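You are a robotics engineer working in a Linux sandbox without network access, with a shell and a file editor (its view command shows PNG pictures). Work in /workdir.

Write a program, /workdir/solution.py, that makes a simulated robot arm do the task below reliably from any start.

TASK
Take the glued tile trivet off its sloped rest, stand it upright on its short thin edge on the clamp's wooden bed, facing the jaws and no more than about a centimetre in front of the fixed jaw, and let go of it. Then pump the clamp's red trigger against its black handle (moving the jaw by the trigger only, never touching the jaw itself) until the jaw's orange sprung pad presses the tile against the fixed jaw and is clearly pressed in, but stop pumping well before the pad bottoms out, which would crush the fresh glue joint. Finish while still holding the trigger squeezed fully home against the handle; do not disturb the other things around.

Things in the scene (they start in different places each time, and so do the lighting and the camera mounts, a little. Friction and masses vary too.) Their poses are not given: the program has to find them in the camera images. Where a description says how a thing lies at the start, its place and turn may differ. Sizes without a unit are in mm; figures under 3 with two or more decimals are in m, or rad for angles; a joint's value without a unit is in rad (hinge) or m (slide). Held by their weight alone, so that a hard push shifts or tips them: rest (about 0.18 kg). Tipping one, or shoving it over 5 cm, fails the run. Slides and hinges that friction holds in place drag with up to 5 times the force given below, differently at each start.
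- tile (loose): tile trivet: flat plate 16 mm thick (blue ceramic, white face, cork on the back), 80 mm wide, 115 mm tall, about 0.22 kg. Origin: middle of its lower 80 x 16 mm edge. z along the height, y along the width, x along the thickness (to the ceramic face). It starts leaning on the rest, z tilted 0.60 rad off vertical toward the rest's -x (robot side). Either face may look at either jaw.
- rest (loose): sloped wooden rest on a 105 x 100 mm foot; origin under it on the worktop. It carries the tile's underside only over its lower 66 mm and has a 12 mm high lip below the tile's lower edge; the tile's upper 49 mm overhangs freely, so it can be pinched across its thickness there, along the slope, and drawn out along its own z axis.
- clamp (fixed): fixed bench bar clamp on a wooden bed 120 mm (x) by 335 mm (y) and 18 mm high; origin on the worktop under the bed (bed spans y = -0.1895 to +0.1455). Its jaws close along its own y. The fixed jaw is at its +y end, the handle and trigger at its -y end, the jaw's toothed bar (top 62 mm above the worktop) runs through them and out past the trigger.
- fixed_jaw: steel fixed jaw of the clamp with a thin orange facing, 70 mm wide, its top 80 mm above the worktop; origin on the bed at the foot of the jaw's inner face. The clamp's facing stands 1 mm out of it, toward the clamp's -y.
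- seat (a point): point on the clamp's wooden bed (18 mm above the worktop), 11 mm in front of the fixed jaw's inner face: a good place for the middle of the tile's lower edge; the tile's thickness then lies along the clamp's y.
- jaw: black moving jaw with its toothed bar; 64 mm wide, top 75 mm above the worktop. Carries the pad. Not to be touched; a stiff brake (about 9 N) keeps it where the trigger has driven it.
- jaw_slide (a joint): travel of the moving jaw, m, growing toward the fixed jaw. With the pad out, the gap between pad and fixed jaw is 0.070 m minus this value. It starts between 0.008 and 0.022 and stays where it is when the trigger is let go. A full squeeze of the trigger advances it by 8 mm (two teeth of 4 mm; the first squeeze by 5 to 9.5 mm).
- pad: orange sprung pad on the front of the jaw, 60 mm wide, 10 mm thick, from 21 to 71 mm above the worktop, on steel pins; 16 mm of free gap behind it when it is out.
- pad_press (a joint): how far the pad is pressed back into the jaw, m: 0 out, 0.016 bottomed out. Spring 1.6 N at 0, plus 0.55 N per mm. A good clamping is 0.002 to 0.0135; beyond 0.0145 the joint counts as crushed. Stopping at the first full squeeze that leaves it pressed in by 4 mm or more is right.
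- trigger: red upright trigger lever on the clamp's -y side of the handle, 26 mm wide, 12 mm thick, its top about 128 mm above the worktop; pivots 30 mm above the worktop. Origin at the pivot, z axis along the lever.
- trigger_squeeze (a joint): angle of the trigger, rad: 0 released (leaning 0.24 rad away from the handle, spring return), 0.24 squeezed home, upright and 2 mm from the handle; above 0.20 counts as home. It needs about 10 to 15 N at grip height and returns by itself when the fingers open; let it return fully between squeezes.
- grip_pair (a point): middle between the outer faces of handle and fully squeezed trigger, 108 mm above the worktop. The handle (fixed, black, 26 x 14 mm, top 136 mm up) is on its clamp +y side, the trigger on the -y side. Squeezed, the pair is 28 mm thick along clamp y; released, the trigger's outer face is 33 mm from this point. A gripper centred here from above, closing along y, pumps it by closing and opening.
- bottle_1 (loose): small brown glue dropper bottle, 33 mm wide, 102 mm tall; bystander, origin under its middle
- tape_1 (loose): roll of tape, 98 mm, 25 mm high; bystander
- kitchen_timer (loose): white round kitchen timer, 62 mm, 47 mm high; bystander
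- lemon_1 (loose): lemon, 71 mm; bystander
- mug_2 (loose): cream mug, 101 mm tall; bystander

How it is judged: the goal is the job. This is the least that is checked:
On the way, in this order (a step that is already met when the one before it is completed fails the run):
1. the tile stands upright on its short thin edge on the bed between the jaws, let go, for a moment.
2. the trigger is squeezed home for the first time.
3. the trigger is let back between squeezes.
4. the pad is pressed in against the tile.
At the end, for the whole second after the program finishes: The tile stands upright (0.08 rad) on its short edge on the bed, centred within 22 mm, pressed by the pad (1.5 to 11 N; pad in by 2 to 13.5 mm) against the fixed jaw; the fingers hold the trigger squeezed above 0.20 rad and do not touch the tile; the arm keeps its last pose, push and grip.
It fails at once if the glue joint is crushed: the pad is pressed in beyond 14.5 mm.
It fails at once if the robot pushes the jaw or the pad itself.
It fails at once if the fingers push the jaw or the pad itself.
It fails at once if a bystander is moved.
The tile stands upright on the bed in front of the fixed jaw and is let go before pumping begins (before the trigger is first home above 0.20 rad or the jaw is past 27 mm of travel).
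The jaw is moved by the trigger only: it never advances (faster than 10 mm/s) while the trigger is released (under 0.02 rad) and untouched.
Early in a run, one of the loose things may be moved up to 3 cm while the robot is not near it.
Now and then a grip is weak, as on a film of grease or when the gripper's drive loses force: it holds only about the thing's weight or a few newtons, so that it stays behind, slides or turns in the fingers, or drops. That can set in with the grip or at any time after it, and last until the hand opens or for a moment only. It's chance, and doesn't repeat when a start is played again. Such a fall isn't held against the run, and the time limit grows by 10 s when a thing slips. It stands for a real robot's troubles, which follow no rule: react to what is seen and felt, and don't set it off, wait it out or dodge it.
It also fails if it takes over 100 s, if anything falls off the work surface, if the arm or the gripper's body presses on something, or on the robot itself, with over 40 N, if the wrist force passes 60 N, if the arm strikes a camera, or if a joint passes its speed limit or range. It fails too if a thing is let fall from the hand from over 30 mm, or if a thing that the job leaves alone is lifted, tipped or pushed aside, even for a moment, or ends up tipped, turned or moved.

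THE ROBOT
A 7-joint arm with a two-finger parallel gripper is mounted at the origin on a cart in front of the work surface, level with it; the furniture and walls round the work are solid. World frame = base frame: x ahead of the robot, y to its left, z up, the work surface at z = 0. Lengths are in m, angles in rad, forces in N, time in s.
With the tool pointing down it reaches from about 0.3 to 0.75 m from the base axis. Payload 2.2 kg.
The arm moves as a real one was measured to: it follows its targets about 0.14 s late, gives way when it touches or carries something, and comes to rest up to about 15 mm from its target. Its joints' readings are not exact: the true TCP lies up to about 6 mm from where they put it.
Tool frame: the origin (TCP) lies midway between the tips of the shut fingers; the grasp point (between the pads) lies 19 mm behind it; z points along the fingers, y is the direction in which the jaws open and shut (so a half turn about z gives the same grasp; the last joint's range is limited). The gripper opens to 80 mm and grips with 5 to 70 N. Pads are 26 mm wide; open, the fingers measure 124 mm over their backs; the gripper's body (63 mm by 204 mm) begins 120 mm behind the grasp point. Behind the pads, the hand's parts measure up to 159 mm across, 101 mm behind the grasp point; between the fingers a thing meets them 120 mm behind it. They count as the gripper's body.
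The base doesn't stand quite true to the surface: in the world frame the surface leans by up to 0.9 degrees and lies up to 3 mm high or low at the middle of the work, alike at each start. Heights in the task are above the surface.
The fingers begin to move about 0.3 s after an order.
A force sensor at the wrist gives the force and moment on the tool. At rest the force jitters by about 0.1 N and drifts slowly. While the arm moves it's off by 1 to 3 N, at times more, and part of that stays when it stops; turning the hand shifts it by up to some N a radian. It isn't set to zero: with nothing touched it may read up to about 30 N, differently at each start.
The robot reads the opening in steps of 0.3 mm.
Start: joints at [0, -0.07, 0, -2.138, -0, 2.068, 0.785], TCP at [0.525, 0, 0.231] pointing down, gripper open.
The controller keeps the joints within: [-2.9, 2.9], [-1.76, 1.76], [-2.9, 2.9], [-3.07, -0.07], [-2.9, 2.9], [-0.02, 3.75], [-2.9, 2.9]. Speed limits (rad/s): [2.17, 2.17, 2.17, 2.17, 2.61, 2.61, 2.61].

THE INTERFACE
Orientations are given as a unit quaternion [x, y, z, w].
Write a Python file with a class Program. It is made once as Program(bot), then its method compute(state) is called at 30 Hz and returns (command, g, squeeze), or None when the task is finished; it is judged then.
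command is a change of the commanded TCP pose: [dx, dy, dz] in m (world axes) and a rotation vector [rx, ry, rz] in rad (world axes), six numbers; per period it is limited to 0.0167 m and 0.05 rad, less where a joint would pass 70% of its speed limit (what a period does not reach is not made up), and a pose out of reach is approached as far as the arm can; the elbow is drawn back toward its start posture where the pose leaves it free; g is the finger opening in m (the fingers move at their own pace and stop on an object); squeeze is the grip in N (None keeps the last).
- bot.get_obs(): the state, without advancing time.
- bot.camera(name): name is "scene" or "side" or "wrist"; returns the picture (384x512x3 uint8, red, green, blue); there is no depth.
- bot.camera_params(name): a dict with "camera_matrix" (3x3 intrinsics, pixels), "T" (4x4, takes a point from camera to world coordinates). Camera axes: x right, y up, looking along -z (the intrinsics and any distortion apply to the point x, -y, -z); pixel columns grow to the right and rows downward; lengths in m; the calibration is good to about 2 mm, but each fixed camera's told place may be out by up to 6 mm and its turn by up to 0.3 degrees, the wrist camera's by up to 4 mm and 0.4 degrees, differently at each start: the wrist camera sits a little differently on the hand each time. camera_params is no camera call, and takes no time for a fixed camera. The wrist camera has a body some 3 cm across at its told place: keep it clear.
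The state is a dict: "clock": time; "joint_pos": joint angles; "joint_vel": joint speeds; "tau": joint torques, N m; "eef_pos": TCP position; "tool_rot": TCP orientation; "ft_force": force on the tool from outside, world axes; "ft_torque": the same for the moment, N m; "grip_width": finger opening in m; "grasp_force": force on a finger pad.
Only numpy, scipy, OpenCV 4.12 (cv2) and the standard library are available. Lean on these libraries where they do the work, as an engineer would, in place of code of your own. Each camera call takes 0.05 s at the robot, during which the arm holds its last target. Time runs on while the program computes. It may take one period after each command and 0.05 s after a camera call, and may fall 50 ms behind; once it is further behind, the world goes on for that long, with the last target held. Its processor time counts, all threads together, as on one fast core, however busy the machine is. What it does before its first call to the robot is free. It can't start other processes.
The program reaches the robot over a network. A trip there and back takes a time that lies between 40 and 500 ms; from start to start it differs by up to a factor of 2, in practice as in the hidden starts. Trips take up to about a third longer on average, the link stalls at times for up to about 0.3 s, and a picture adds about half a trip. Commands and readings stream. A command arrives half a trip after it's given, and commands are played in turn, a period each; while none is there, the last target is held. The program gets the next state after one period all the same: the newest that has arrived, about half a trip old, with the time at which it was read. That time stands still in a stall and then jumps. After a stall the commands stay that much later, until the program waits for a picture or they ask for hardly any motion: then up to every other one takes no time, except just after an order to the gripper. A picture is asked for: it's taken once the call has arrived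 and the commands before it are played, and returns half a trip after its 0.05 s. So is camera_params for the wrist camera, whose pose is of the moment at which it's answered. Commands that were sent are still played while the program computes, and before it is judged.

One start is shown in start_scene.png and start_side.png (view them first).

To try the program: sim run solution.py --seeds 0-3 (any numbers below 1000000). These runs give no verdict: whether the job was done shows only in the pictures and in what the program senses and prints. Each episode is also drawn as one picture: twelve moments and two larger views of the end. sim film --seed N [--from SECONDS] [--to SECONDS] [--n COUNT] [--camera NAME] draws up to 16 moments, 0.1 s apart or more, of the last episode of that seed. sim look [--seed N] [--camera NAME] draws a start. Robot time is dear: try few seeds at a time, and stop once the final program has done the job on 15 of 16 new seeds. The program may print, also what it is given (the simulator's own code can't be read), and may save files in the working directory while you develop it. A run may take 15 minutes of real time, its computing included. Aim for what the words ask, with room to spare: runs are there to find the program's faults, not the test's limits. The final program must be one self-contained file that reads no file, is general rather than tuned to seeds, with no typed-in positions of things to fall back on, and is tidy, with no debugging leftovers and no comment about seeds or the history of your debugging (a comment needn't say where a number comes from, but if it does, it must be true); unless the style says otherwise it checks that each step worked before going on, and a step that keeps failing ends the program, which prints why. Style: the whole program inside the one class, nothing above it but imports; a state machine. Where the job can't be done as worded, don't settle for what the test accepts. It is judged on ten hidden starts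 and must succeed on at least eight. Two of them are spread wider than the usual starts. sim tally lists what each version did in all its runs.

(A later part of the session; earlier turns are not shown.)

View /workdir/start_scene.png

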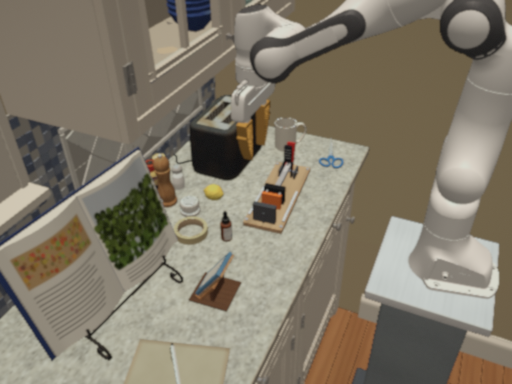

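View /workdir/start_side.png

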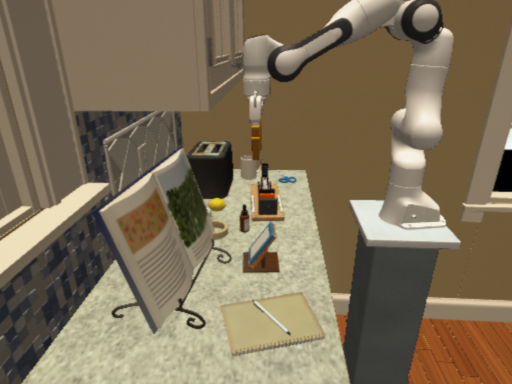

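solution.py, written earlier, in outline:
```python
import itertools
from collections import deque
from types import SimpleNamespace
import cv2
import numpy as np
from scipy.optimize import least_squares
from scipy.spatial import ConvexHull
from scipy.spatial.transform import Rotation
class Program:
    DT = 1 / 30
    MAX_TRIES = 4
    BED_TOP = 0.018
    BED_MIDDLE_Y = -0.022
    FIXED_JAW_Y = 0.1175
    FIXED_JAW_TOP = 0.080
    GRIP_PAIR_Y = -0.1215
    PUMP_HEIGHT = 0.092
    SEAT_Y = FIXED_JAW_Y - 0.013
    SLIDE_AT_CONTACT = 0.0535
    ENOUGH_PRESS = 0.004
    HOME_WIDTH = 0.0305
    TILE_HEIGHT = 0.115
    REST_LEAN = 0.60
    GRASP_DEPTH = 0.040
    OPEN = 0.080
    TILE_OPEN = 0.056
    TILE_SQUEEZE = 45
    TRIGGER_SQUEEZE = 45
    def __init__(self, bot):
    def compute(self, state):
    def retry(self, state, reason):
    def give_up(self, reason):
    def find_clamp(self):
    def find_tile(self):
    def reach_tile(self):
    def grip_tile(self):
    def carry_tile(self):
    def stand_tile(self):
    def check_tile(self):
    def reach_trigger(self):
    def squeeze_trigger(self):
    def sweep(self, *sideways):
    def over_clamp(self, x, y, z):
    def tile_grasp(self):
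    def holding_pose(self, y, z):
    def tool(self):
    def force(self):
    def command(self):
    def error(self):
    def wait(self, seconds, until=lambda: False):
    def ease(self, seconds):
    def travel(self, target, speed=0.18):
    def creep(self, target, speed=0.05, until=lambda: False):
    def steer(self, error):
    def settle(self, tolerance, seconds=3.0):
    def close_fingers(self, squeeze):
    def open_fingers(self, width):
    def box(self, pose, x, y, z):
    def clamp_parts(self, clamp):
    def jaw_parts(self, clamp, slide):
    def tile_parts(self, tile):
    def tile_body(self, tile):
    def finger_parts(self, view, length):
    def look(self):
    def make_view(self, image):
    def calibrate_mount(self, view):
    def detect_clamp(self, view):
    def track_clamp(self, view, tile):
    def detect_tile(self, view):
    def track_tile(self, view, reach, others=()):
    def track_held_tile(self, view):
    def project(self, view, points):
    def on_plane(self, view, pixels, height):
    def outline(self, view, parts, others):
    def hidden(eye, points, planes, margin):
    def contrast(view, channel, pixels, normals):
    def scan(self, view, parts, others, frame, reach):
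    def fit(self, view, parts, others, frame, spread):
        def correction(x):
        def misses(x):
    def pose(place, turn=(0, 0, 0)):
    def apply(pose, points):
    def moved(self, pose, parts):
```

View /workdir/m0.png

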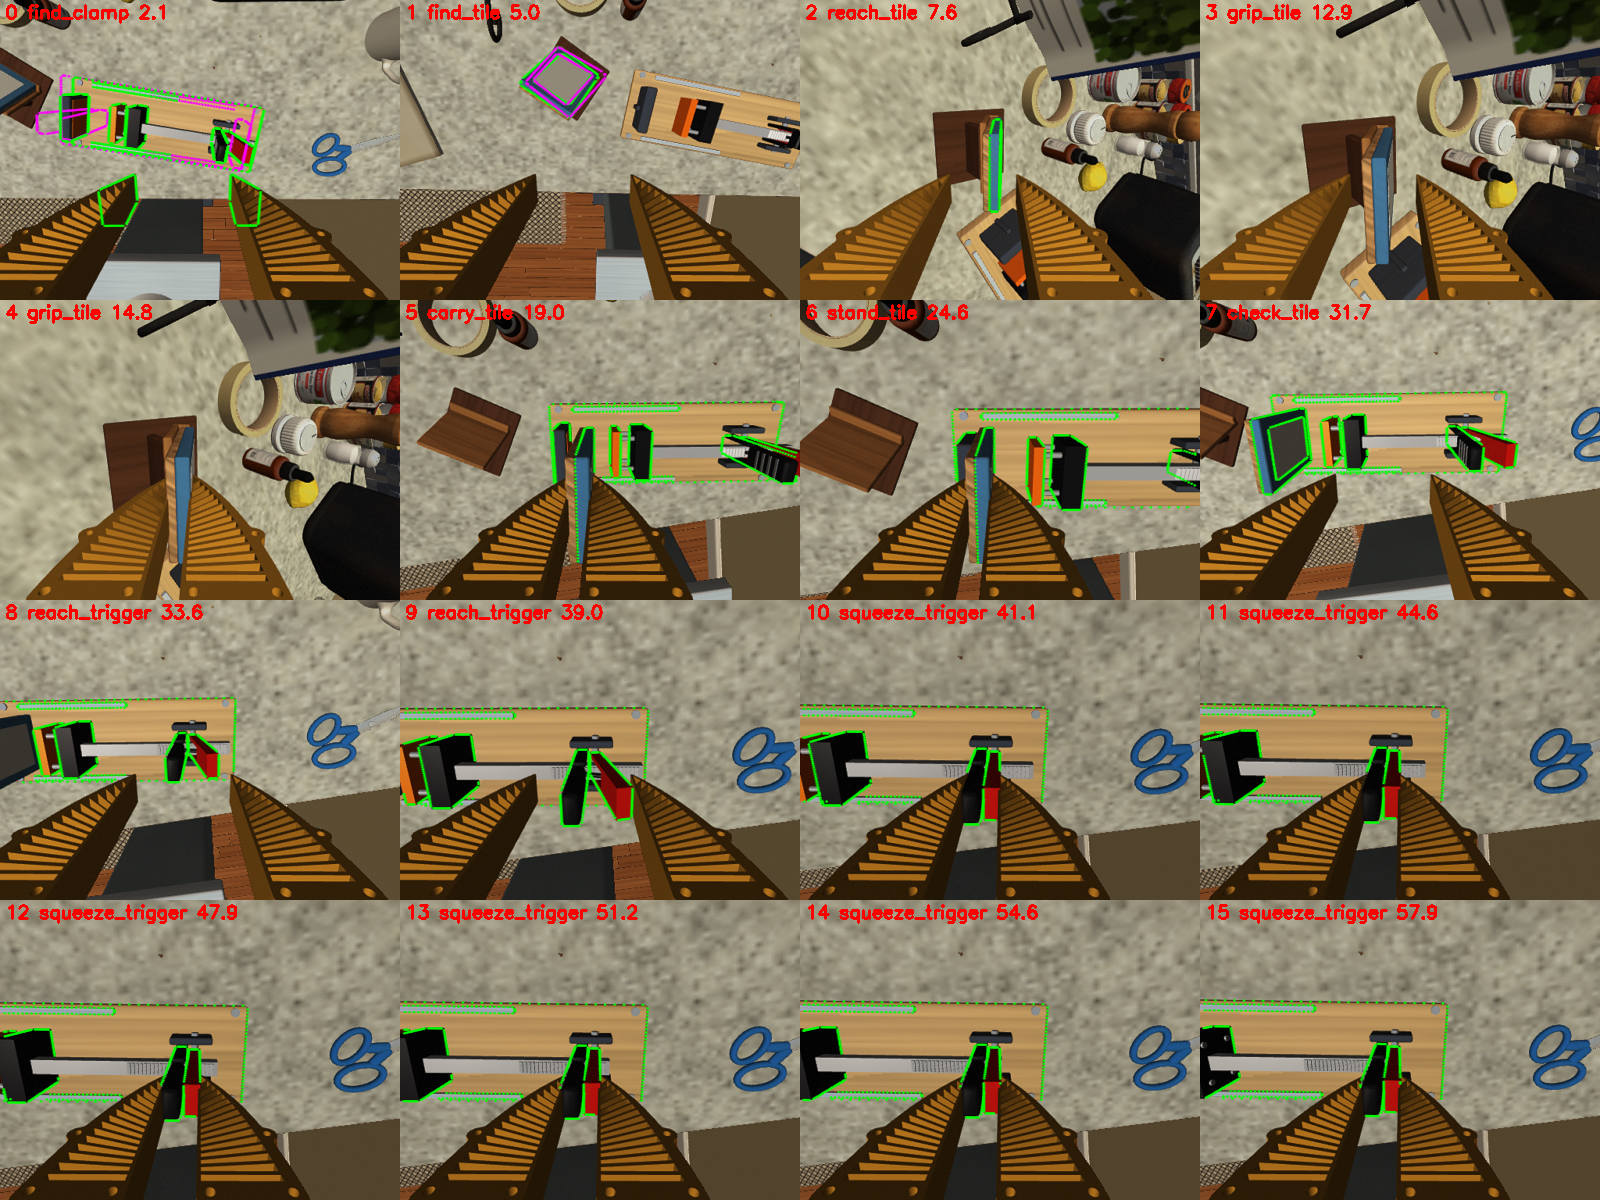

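```bash
cd /workdir; grep drawn out.txt; cp $(grep drawn out.txt | awk '{print $NF}') m1.png; cat > lg.py <<'E'
import sys,pickle,numpy as np
from solution import Program as P, Rotation as R
np.set_printoptions(suppress=True,precision=1,linewidth=200,floatmode='fixed',sign=' ')
_,log=pickle.load(open(f'd/s{sys.argv[1]}.pkl','rb'));a,b,k=map(float,sys.argv[2:5])
f=lambda v:' '.join('%5.1f'%x for x in v)
for st,g,tr,n,op in log[::int(k)]:
  if a<=st['clock']<=b:
    T=P.pose(st['eef_pos'],R.from_quat(st['tool_rot']).as_rotvec())
    print('%.2f'%st['clock'],f(g[:3,3]*1e3),'|e',f(P.difference(g,T)*1e3),'|t',f(tr[:3]*1e3),'|F',f(st['ft_force']),'|w',f([op*1e3,st['grip_width']*1e3,st['grasp_force']]))
E
python3 lg.py 2 7 16 6; python3 lg.py 2 19 30 6; python3 lg.py 2 39 43.5 4
cat > g4.py <<'E'
import pickle,numpy as np
from solution import *
sh,log=pickle.load(open('d/s2.pkl','rb'))
for i in (1,2,3,4,5,9,10):
    p=Program.__new__(Program);p.__dict__.update(sh[i]['mem']);p.obs=sh[i]['obs'];v=p.make_view(sh[i]['im'])
    fix,s=p.fit(v,p.finger_parts(v,40),[],v.tool,[.005]*3+[0]*3);print(i,v.width,s,(np.linalg.inv(v.tool)@fix@v.tool)[:3,3]*1e3)
q=np.array([l[0]['joint_pos'] for l in log]);print(q.min(0),q.max(0))
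E
python3 g4.py
```

View /workdir/m1.png

```text
seed 2 drawn, picture: /workdir/pics/film_3_2.png
7.66 483.9 238.3 128.9 |e   1.9  -0.3   0.8   1.5 -17.3  -0.9 |t   0.2   0.1   0.1 |F  -0.3  -1.2  -6.1 |w  56.0  55.9   0.0
7.86 486.6 233.7 128.7 |e   4.5  -5.0   0.5   0.1 -20.1 -10.8 |t   0.6   0.4   0.4 |F  -0.5  -1.4  -6.1 |w  56.0  55.9   0.0
8.07 488.8 232.2 124.8 |e   6.2  -6.0  -3.5   1.0 -19.2 -11.2 |t   0.9   0.9   0.3 |F  -0.6  -0.7  -5.8 |w  56.0  55.9   0.0
8.25 493.6 229.0 116.6 |e   7.8  -5.1 -12.4   3.2 -12.9  -5.2 |t   1.1   1.0   0.4 |F  -0.4  -1.2  -6.2 |w  56.0  55.9   0.0
8.47 499.8 224.8 105.9 |e  10.5  -6.8 -23.5   2.9  -3.8  -3.0 |t   0.8   1.5   0.0 |F   0.3  -1.6  -5.9 |w  56.0  55.9   0.0
8.67 506.3 220.3  94.6 |e  13.9  -9.6 -30.3   1.9   3.6  -4.1 |t  -0.0   1.9  -0.6 |F  -0.1  -1.2  -5.8 |w  56.0  55.9   0.0
8.85 512.2 216.4  84.6 |e  15.9  -9.5 -31.3   0.8   6.6  -3.5 |t  -0.6   2.5  -1.2 |F  -0.5  -1.2  -5.6 |w  56.0  55.9   0.0
9.03 516.2 213.7  77.6 |e  16.5  -7.1 -26.6  -0.3   5.7  -2.3 |t  -0.5   3.4  -1.5 |F  -0.7  -1.3  -6.4 |w  56.0  55.9   0.0
9.27 517.4 212.8  75.5 |e  14.5  -1.5 -13.9  -1.2   1.2  -0.4 |t   0.7   4.5  -1.4 |F  -0.1  -1.6  -6.4 |w  56.0  55.9   0.0
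9.47 517.4 212.8  75.5 |e  10.4   1.5  -4.7  -1.6  -2.0   1.3 |t   3.4   5.5  -2.0 |F  -0.1  -1.4  -6.2 |w  56.0  55.9   0.0
9.62 517.4 212.8  75.5 |e   7.6   2.2  -0.1  -1.6  -4.3   2.4 |t   5.8   6.3  -2.2 |F  -0.3  -1.5  -6.3 |w  56.0  55.9   0.0
9.85 517.4 212.8  75.5 |e   4.1   0.8   1.7  -1.1  -3.7   2.7 |t   7.5   6.7  -1.8 |F  -0.3  -1.4  -6.3 |w  56.0  55.9   0.0
10.07 517.4 212.8  75.5 |e   1.6  -0.5   1.5  -1.0  -1.0   2.4 |t   8.3   6.7  -1.3 |F  -0.4  -1.6  -6.0 |w  56.0  55.9   0.0
10.27 517.4 212.8  75.5 |e  -0.6  -1.1   1.4  -1.3   1.1   2.7 |t   8.5   6.4  -0.9 |F  -0.2  -1.7  -6.4 |w  56.0  55.9   0.0
10.47 517.4 212.8  75.5 |e  -2.3  -1.5   1.2  -1.4   3.1   2.7 |t   8.0   6.0  -0.4 |F  -0.4  -1.6  -6.3 |w  56.0  55.9   0.0
10.66 517.4 212.8  75.5 |e  -3.2  -1.6   0.9  -1.4   4.7   2.5 |t   7.1   5.5  -0.1 |F  -0.1  -1.3  -6.4 |w  56.0  55.9   0.0
10.85 517.4 212.8  75.5 |e  -3.6  -1.5   0.7  -1.2   5.7   2.2 |t   6.0   5.0   0.1 |F  -0.2  -1.7  -6.2 |w  56.0  55.9   0.0
11.06 517.4 212.8  75.5 |e  -3.9  -1.5   0.5  -0.8   6.7   1.7 |t   4.8   4.6   0.3 |F  -0.2  -1.7  -6.3 |w  56.0  55.9   0.0
11.25 517.4 212.8  75.5 |e  -4.1  -1.5   0.4  -0.3   7.5   1.1 |t   3.6   4.1   0.5 |F  -0.4  -1.5  -6.3 |w  56.0  55.9   0.0
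11.43 517.4 212.8  75.5 |e  -4.2  -1.5   0.3   0.2   8.1   0.6 |t   2.3   3.6   0.6 |F  -0.4  -1.6  -6.0 |w  56.0  55.9   0.0
11.65 517.4 212.8  75.5 |e  -4.3  -1.6   0.1   0.7   8.9  -0.0 |t   1.0   3.1   0.6 |F  -0.4  -1.8  -6.0 |w  56.0  55.9   0.0
11.83 517.4 212.8  75.5 |e  -4.4  -1.7   0.0   1.2   9.5  -0.5 |t  -0.4   2.6   0.6 |F  -0.1  -1.7  -6.0 |w  56.0  55.9   0.0
12.07 517.4 212.8  75.5 |e  -4.5  -1.8  -0.1   1.6  10.1  -1.1 |t  -1.8   2.1   0.6 |F  -0.1  -1.7  -6.2 |w  56.0  55.9   0.0
12.24 517.4 212.8  75.5 |e  -4.6  -1.8  -0.2   1.8  10.6  -1.4 |t  -3.0   1.6   0.6 |F  -0.0  -1.6  -6.2 |w   0.0  55.9   0.0
13.07 517.4 212.8  75.5 |e  -3.5  -1.3   0.8   1.3   8.7   0.1 |t  -3.0   1.6   0.6 |F  -0.2  -1.8  -5.9 |w   0.0  55.9   0.0
13.28 517.4 212.8  75.5 |e  -3.5  -1.3   0.8   1.3   8.7   0.2 |t  -3.0   1.6   0.6 |F  -0.3  -1.5  -5.9 |w   0.0  55.9   0.0
13.46 517.4 212.8  75.5 |e  -3.6  -1.3   0.7   1.1   8.8   0.4 |t  -3.0   1.6   0.6 |F  -0.4  -1.8  -6.0 |w   0.0  55.9   0.0
13.68 517.4 212.8  75.5 |e  -3.6  -1.3   0.7   1.0   9.0   0.5 |t  -3.0   1.6   0.6 |F  -0.4  -1.6  -6.0 |w   0.0  41.2   0.0
13.86 517.4 212.8  75.5 |e  -3.6  -1.4   0.7   1.0   9.1   0.7 |t  -3.0   1.6   0.6 |F  -0.2  -1.7  -6.1 |w   0.0  23.6   0.0
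14.08 517.4 212.8  75.5 |e  -3.3  -1.6   0.9   0.5   8.6   0.1 |t  -3.0   1.6   0.6 |F  -0.2  -1.2  -6.7 |w   0.0  13.9  45.0
14.85 517.1 213.0  76.2 |e  -3.6  -1.4   1.6   0.8   9.0  -0.3 |t  -3.2   1.4   0.5 |F  -0.1  -1.2  -6.8 |w   0.0  13.9  45.0
15.05 513.5 215.5  84.1 |e  -7.2   1.1   9.5   0.8   9.0  -0.3 |t  -4.0   0.8   0.4 |F   0.1  -1.1  -6.8 |w   0.0  13.9  45.0
15.25 508.4 218.9  95.0 |e -12.3   4.5  20.4   0.8   8.7  -0.4 |t  -4.8   0.1   0.2 |F   0.4  -1.1  -6.5 |w   0.0  13.9  45.0
15.43 505.3 221.0 101.6 |e -14.6   6.2  27.1   0.8   4.0  -1.2 |t  -5.5  -0.5   0.1 |F   1.0  -2.1  -6.4 |w   0.0  13.9  45.0
15.66 500.9 224.0 110.4 |e -14.8   4.9  33.2  -6.6  -8.3   1.0 |t  -4.8  -0.6   0.1 |F   0.6  -1.6  -8.7 |w   0.0  13.9  45.0
15.84 489.1 231.9 134.1 |e -22.3   9.1  49.0  -8.7 -10.3   0.4 |t  -2.6  -0.3   0.0 |F  -0.3  -1.2  -7.9 |w   0.0  13.9  45.0
19.22 475.2  57.9 177.4 |e  -0.9   1.7  11.6  19.1  -3.5   4.2 |t  -0.1   0.4   0.0 |F  -0.3  -1.5  -8.6 |w   0.0  13.9  45.0
19.41 475.4  58.2 171.5 |e  -0.8   2.1   5.7  19.1  -3.7   4.8 |t  -0.3   1.1   0.1 |F  -0.2  -1.5  -8.6 |w   0.0  13.9  45.0
19.62 475.6  58.8 161.2 |e  -0.5   2.4  -4.6  17.7  -4.1   6.5 |t  -0.5   1.9   0.1 |F  -0.6  -1.6  -8.4 |w   0.0  13.9  45.0
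19.79 475.9  59.6 148.3 |e  -0.0   2.1 -17.7  12.7  -5.1   7.2 |t  -0.6   2.4   0.1 |F  -0.1  -1.5  -8.3 |w   0.0  13.9  45.0
20.00 476.2  60.4 134.2 |e   1.6   1.8 -30.4   5.6  -7.7   6.1 |t  -0.6   2.5   0.1 |F  -0.1  -1.9  -8.2 |w   0.0  13.9  45.0
20.20 476.5  61.1 120.7 |e   3.4   1.1 -35.3  -1.9  -5.3   4.0 |t  -0.0   2.3   0.1 |F  -0.2  -1.2  -8.1 |w   0.0  13.9  45.0
20.41 476.8  61.8 109.3 |e   4.1   0.5 -31.9  -5.8  -4.2   1.8 |t   1.0   1.9   0.1 |F  -0.2  -1.8  -8.5 |w   0.0  13.9  45.0
20.62 477.0  62.2 101.8 |e   3.7   0.2 -24.2  -6.8  -3.0  -0.2 |t   2.0   1.5   0.1 |F  -0.1  -1.2  -8.5 |w   0.0  13.9  45.0
20.80 477.1  62.7  99.4 |e   2.8   0.2 -14.8  -6.0  -2.0  -1.5 |t   2.8   1.2   0.1 |F  -0.2  -1.6  -8.3 |w   0.0  13.9  45.0
21.00 478.1  68.3  95.6 |e   2.5   5.7  -8.5  -3.8  -1.4  -2.2 |t   3.4   1.0  -0.1 |F  -0.1  -1.4  -8.2 |w   0.0  13.9  45.0
21.19 478.1  68.3  95.6 |e   1.5   5.8  -2.7  -1.5  -1.6  -2.6 |t   3.6   0.9   0.1 |F  -0.5  -1.7  -8.5 |w   0.0  13.9  45.0
21.38 478.1  68.3  95.6 |e   0.8   4.1  -0.2  -1.1  -0.1  -5.7 |t   3.8   1.3   0.6 |F   0.0  -1.8  -8.5 |w   0.0  13.9  45.0
21.60 478.1  68.3  95.6 |e   0.8   0.3   2.3  -1.0   0.1 -12.7 |t   4.0   1.7   1.1 |F  -0.4  -1.6  -8.3 |w   0.0  13.9  45.0
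21.80 478.1  68.3  95.6 |e   0.8   0.5   2.6  -0.9   0.0 -12.4 |t   4.3   1.7   1.9 |F  -0.1  -1.9  -8.3 |w   0.0  13.9  45.0
22.02 478.1  68.3  95.6 |e   0.7   0.4   2.6  -1.0   0.1 -12.4 |t   4.5   1.9   2.7 |F   0.0  -2.3  -8.3 |w   0.0  13.9  45.0
22.20 478.1  68.3  95.6 |e   0.8   0.3   2.6  -1.0   0.0 -12.7 |t   4.7   2.0   3.5 |F  -0.1  -1.9  -8.3 |w   0.0  13.9  45.0
22.41 478.1  68.3  95.6 |e   0.8   0.4   2.6  -1.1   0.0 -12.4 |t   5.0   2.1   4.4 |F  -0.0  -2.2  -8.3 |w   0.0  13.9  45.0
22.61 478.1  68.3  95.6 |e   0.7   0.5   2.6  -1.1   0.0 -12.2 |t   5.2   2.3   5.2 |F  -0.1  -2.1  -8.4 |w   0.0  13.9  45.0
22.80 478.1  68.3  95.6 |e   0.8   0.4   2.6  -1.1   0.0  -9.7 |t   5.4   2.4   6.0 |F  -0.2  -2.2  -8.2 |w   0.0  13.9  45.0
23.00 478.1  68.3  95.6 |e   0.7   0.2   2.6  -1.2   0.2  -5.8 |t   5.7   2.5   6.8 |F  -0.3  -1.9  -8.1 |w   0.0  13.9  45.0
23.21 478.1  68.3  95.6 |e   0.1  -0.1   2.1  -1.4   1.3  -1.7 |t   5.8   2.5   7.6 |F  -0.2  -1.7  -8.2 |w   0.0  13.9  45.0
23.42 478.1  68.3  95.6 |e  -0.7  -0.4   1.5  -1.7   2.8   1.6 |t   5.7   2.4   8.1 |F  -0.4  -1.6  -8.2 |w   0.0  13.9  45.0
23.61 478.1  68.3  95.6 |e  -1.4  -0.6   1.0  -1.9   4.0   3.6 |t   5.3   2.2   8.5 |F  -0.3  -1.6  -8.3 |w   0.0  13.9  45.0
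23.82 478.1  68.3  95.6 |e  -1.9  -0.8   0.7  -2.1   4.9   4.4 |t   4.8   2.0   8.7 |F  -0.4  -1.9  -8.1 |w   0.0  13.9  45.0
23.98 478.1  68.3  95.6 |e  -2.1  -0.8   0.5  -2.2   5.3   4.5 |t   4.2   1.8   8.9 |F  -0.5  -1.8  -8.1 |w   0.0  13.9  45.0
24.86 478.1  68.3  95.2 |e  -2.0  -0.8   0.0  -2.2   5.1   4.5 |t   3.5   1.5   8.9 |F  -0.2  -1.8  -7.9 |w   0.0  13.9  45.0
25.02 478.1  68.2  93.9 |e  -2.0  -0.9  -1.2  -2.1   5.3   4.4 |t   2.9   1.2   8.9 |F  -0.2  -1.7  -8.1 |w   0.0  13.9  45.0
25.26 478.2  68.2  92.1 |e  -1.6  -0.9  -3.0  -2.0   4.5   4.3 |t   2.3   1.0   8.9 |F  -0.0  -1.7  -8.3 |w   0.0  13.9  45.0
25.46 478.2  68.1  89.7 |e  -1.3  -0.9  -5.3  -1.8   4.0   4.2 |t   1.8   0.7   8.9 |F  -0.2  -1.7  -8.4 |w   0.0  13.9  45.0
25.67 478.3  68.0  87.0 |e  -0.9  -0.9  -7.9  -1.6   3.4   4.2 |t   1.4   0.5   8.9 |F  -0.2  -1.7  -8.2 |w   0.0  13.9  45.0
25.87 478.4  67.9  84.2 |e  -0.7  -0.9 -10.7  -1.5   3.3   4.2 |t   1.1   0.3   8.9 |F   0.0  -1.8  -8.3 |w   0.0  13.9  45.0
26.06 478.5  67.8  81.3 |e  -0.6  -0.9 -13.5  -1.4   3.5   4.3 |t   0.8   0.2   8.9 |F  -0.1  -1.6  -8.3 |w   0.0  13.9  45.0
26.27 478.6  67.8  78.6 |e   0.2  -0.8 -14.7  -0.8   0.9   4.4 |t   0.6   0.0   8.9 |F  -0.5  -1.8  -8.6 |w   0.0  13.9  45.0
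26.45 478.6  67.7  76.2 |e   1.5  -0.5 -14.6   0.3  -4.0   4.5 |t   0.7  -0.0   8.9 |F  -0.2  -1.9  -8.5 |w   0.0  13.9  45.0
26.66 478.7  67.6  74.2 |e   3.0  -0.3 -13.6   1.4  -9.6   4.5 |t   1.4   0.0   8.9 |F  -0.2  -1.8  -8.3 |w   0.0  13.9  45.0
26.87 478.7  67.6  72.9 |e   3.6  -0.1 -12.5   2.1 -12.3   4.6 |t   2.3   0.1   8.9 |F  -0.3  -1.9  -8.1 |w   0.0  13.9  45.0
27.02 478.7  67.6  72.3 |e   3.0  -0.3 -12.3   2.0 -10.9   4.4 |t   3.3   0.1   8.9 |F  -0.6  -1.9  -7.2 |w   0.0  13.9  45.0
27.26 478.7  67.6  72.3 |e   1.6  -0.4 -12.1   1.4  -6.8   4.5 |t   3.4   0.1   8.9 |F  -1.2  -1.6  -5.8 |w   0.0  13.9  45.0
27.45 478.7  67.6  72.3 |e   0.2  -0.6 -12.0   0.9  -2.6   4.6 |t   3.4   0.1   8.9 |F  -1.3  -1.9  -5.5 |w   0.0  13.9  45.0
27.65 478.7  67.6  72.3 |e  -0.9  -0.7 -11.8   0.4   0.8   4.6 |t   3.4   0.1   8.9 |F  -1.2  -1.9  -5.2 |w  56.0  13.9  45.0
27.86 478.7  67.6  72.3 |e  -1.1  -0.7 -11.8   0.3   1.3   4.6 |t   3.4   0.1   8.9 |F  -0.9  -1.7  -5.4 |w  56.0  13.9  45.0
28.02 478.7  67.6  72.3 |e  -1.1  -0.7 -11.8   0.2   1.3   4.7 |t   3.4   0.1   8.9 |F  -1.0  -1.7  -5.2 |w  56.0  13.9  45.0
28.25 478.7  67.6  72.3 |e  -1.1  -0.7 -11.8   0.2   1.3   4.7 |t   3.4   0.1   8.9 |F  -1.0  -1.9  -5.3 |w  56.0  13.9  45.0
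28.46 478.7  67.6  72.3 |e  -1.8  -0.8 -11.4  -0.1   3.4   4.6 |t   3.4   0.1   8.9 |F  -0.0  -1.7  -6.0 |w  56.0  29.0   0.0
28.66 478.7  67.6  72.3 |e  -1.9  -0.8 -11.0  -0.1   3.4   4.8 |t   3.4   0.1   8.9 |F   0.0  -2.0  -6.1 |w  56.0  48.8   0.0
28.87 478.7  67.6  79.5 |e  -1.9  -0.8  -3.7  -0.1   3.4   4.8 |t   2.9  -0.1   8.9 |F   0.2  -1.9  -6.0 |w  80.0  55.9   0.0
29.05 478.7  67.5 101.3 |e  -2.0  -0.9  18.1  -0.1   3.4   4.8 |t   2.3  -0.3   8.9 |F   0.0  -1.8  -5.9 |w  80.0  55.9   0.0
29.25 478.6  67.5 127.5 |e  -2.0  -0.9  44.3  -0.2   3.4   4.8 |t   1.7  -0.6   8.9 |F  -0.1  -1.9  -6.1 |w  80.0  55.9   0.0
29.47 478.6  67.4 147.5 |e  -3.3  -1.0  59.9  -0.3   3.0   5.1 |t   0.9  -0.8   8.9 |F   0.3  -2.1  -7.1 |w  80.0  64.5   0.0
29.64 478.1  66.0 152.5 |e  -5.1  -2.7  45.9  -1.0  -0.2   5.4 |t   0.1  -1.0   8.8 |F   0.3  -2.2  -6.6 |w  80.0  78.7   0.0
29.86 471.8  47.2 156.1 |e -11.6 -21.7  18.5  -3.1   2.6   5.3 |t   0.1  -0.9   7.5 |F  -0.6  -1.9  -6.3 |w  80.0  80.1   0.0
39.17 439.8 -155.6  90.9 |e  -0.2  -1.5  -2.3  -5.9   3.5   4.4 |t  -6.9  -0.4   9.3 |F  -0.3  -1.5  -6.2 |w   0.0  80.1   0.0
39.33 439.8 -155.6  90.9 |e  -0.2  -1.5  -2.3  -5.9   3.5   4.4 |t  -6.9  -0.4   9.3 |F  -0.1  -1.5  -6.3 |w   0.0  80.1   0.0
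39.45 439.8 -155.6  90.9 |e  -0.2  -1.5  -2.3  -5.9   3.5   4.4 |t  -6.9  -0.4   9.3 |F  -0.1  -1.5  -6.1 |w   0.0  80.1   0.0
39.58 439.8 -155.6  90.9 |e  -0.2  -1.5  -2.3  -5.9   3.5   4.4 |t  -6.9  -0.4   9.3 |F  -0.2  -1.5  -6.2 |w   0.0  80.1   0.0
39.72 439.8 -155.6  90.9 |e  -0.2  -1.5  -2.3  -5.9   3.5   4.4 |t  -6.9  -0.4   9.3 |F  -0.1  -1.5  -6.4 |w   0.0  80.1   0.0
39.84 439.8 -155.6  90.9 |e  -0.1  -1.1  -2.3  -5.7   3.5   4.8 |t  -6.9  -0.4   9.3 |F  -0.4  -3.8  -5.6 |w   0.0  71.6   1.3
39.98 439.8 -155.6  90.9 |e   1.1   3.6  -3.0  -4.0   4.7   7.4 |t  -6.9  -0.4   9.3 |F   1.3  -7.9  -7.3 |w   0.0  57.7   2.8
40.12 439.8 -155.6  90.9 |e   1.8   7.9  -3.3  -2.4   7.2   8.9 |t  -6.9  -0.4   9.3 |F   1.9   6.3  -3.2 |w   0.0  43.7  16.6
40.26 439.8 -155.6  90.9 |e   0.3   1.1  -3.8  -3.5   4.7  -5.4 |t  -6.9  -0.4   9.3 |F  -0.2   1.7  -3.7 |w   0.0  30.4  12.6
40.38 439.8 -155.6  90.9 |e   0.1  -0.6  -3.9  -2.5   3.3 -11.2 |t  -6.9  -0.4   9.3 |F   0.9  -0.4  -6.8 |w   0.0  25.8  45.0
40.52 439.8 -155.6  90.9 |e   0.1  -0.6  -3.9  -2.5   3.3 -11.2 |t  -6.9  -0.4   9.3 |F   0.7  -0.7  -6.9 |w   0.0  25.8  45.0
41.27 439.8 -155.6  90.9 |e   0.1  -0.6  -3.9  -2.5   3.3 -11.2 |t  -6.9  -0.4   9.3 |F   1.0  -0.6  -6.9 |w  80.0  25.8  45.0
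41.41 439.8 -155.6  90.9 |e   0.1  -0.6  -3.9  -2.5   3.3 -11.2 |t  -6.9  -0.4   9.3 |F   0.9  -0.7  -7.0 |w  80.0  25.8  45.0
41.53 439.8 -155.6  90.9 |e   0.1  -0.6  -3.9  -2.5   3.3 -11.2 |t  -6.9  -0.4   9.3 |F   1.0  -0.7  -7.0 |w  80.0  25.8  45.0
41.68 439.8 -155.6  90.9 |e   0.1  -0.6  -3.9  -2.5   3.3 -11.2 |t  -6.9  -0.4   9.3 |F   0.9  -0.5  -6.8 |w  80.0  25.8  45.0
41.82 439.8 -155.6  90.9 |e   0.1  -0.6  -3.9  -2.5   3.3 -11.2 |t  -6.9  -0.4   9.3 |F   0.8  -0.6  -7.1 |w  80.0  25.8  45.0
41.95 439.8 -155.6  90.9 |e   0.4   0.4  -3.9  -2.5   3.4  -8.9 |t  -6.9  -0.4   9.3 |F   0.3  -4.0  -8.4 |w  80.0  33.5   1.3
42.07 439.8 -155.6  90.9 |e   1.1   2.2  -3.9  -2.5   3.4  -4.7 |t  -6.9  -0.4   9.3 |F   0.2  -3.9  -8.5 |w  80.0  44.9   1.2
42.21 439.8 -155.6  90.9 |e   1.6   2.6  -3.6  -2.7   2.8  -3.6 |t  -6.9  -0.4   9.3 |F   0.1  -3.9  -8.3 |w  80.0  59.1   1.1
42.35 439.8 -155.6  90.9 |e   1.7   2.3  -3.5  -2.8   2.4  -4.1 |t  -6.9  -0.4   9.3 |F  -0.2  -1.8  -6.0 |w  80.0  73.0   0.0
42.48 439.8 -155.6  90.9 |e   1.5   1.8  -3.5  -2.8   2.4  -5.3 |t  -6.9  -0.4   9.3 |F  -0.1  -1.6  -5.9 |w   0.0  79.5   0.0
42.62 439.8 -155.6  90.9 |e   1.4   1.5  -3.5  -2.8   2.4  -5.9 |t  -6.9  -0.4   9.3 |F  -0.2  -1.7  -6.0 |w   0.0  80.1   0.0
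42.74 439.8 -155.6  90.9 |e   1.4   1.5  -3.5  -2.8   2.4  -6.0 |t  -6.9  -0.4   9.3 |F  -0.1  -1.6  -5.9 |w   0.0  80.1   0.0
42.88 439.8 -155.6  90.9 |e   1.4   1.4  -3.5  -2.8   2.4  -6.1 |t  -6.9  -0.4   9.3 |F  -0.1  -1.8  -5.9 |w   0.0  80.1   0.0
43.01 439.8 -155.6  90.9 |e   1.4   1.4  -3.5  -2.8   2.4  -6.3 |t  -6.9  -0.4   9.3 |F  -0.1  -1.7  -5.9 |w   0.0  80.1   0.0
43.15 439.8 -155.6  90.9 |e   1.4   1.3  -3.5  -2.7   2.4  -6.4 |t  -6.9  -0.4   9.3 |F  -0.1  -1.7  -5.8 |w   0.0  73.8   0.0
43.28 439.8 -155.6  90.9 |e   1.5   2.0  -3.7  -2.6   2.8  -4.8 |t  -6.9  -0.4   9.3 |F  -0.9  -6.7  -3.5 |w   0.0  61.1   2.7
43.42 439.8 -155.6  90.9 |e   2.5   7.2  -4.5  -0.3   5.4   3.9 |t  -6.9  -0.4   9.3 |F   1.5  -8.7  -7.9 |w   0.0  47.7   3.6
1 0.080088 0.6684782608695652 [-0.24437677 -0.10747444  0.86699057]
2 0.055948000000000005 0.6111111111111112 [0.30951499 0.13735908 0.44134882]
3 0.055948000000000005 0.5977653631284916 [0.25922165 0.21417078 1.01156188]
4 0.013916000000000001 0.3202247191011236 [ 1.74806873  0.52710443 -1.61617433]
5 0.013916000000000001 0.44692737430167595 [ 2.07182648  0.70835461 -3.45625905]
9 0.080088 0.592391304347826 [-0.19463883 -0.04397838  0.67573241]
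10 0.025844000000000002 0.4088397790055249 [ 1.38237223  0.14252105 -2.78287592]
[-0.34644988 -0.32244124 -0.25775382 -2.50201952 -1.10227246  2.03096142
  0.58025908] [ 0.71644541  0.19756709  0.29710958 -2.13742004  0.05528326  2.51572624
  1.3257527 ]
```

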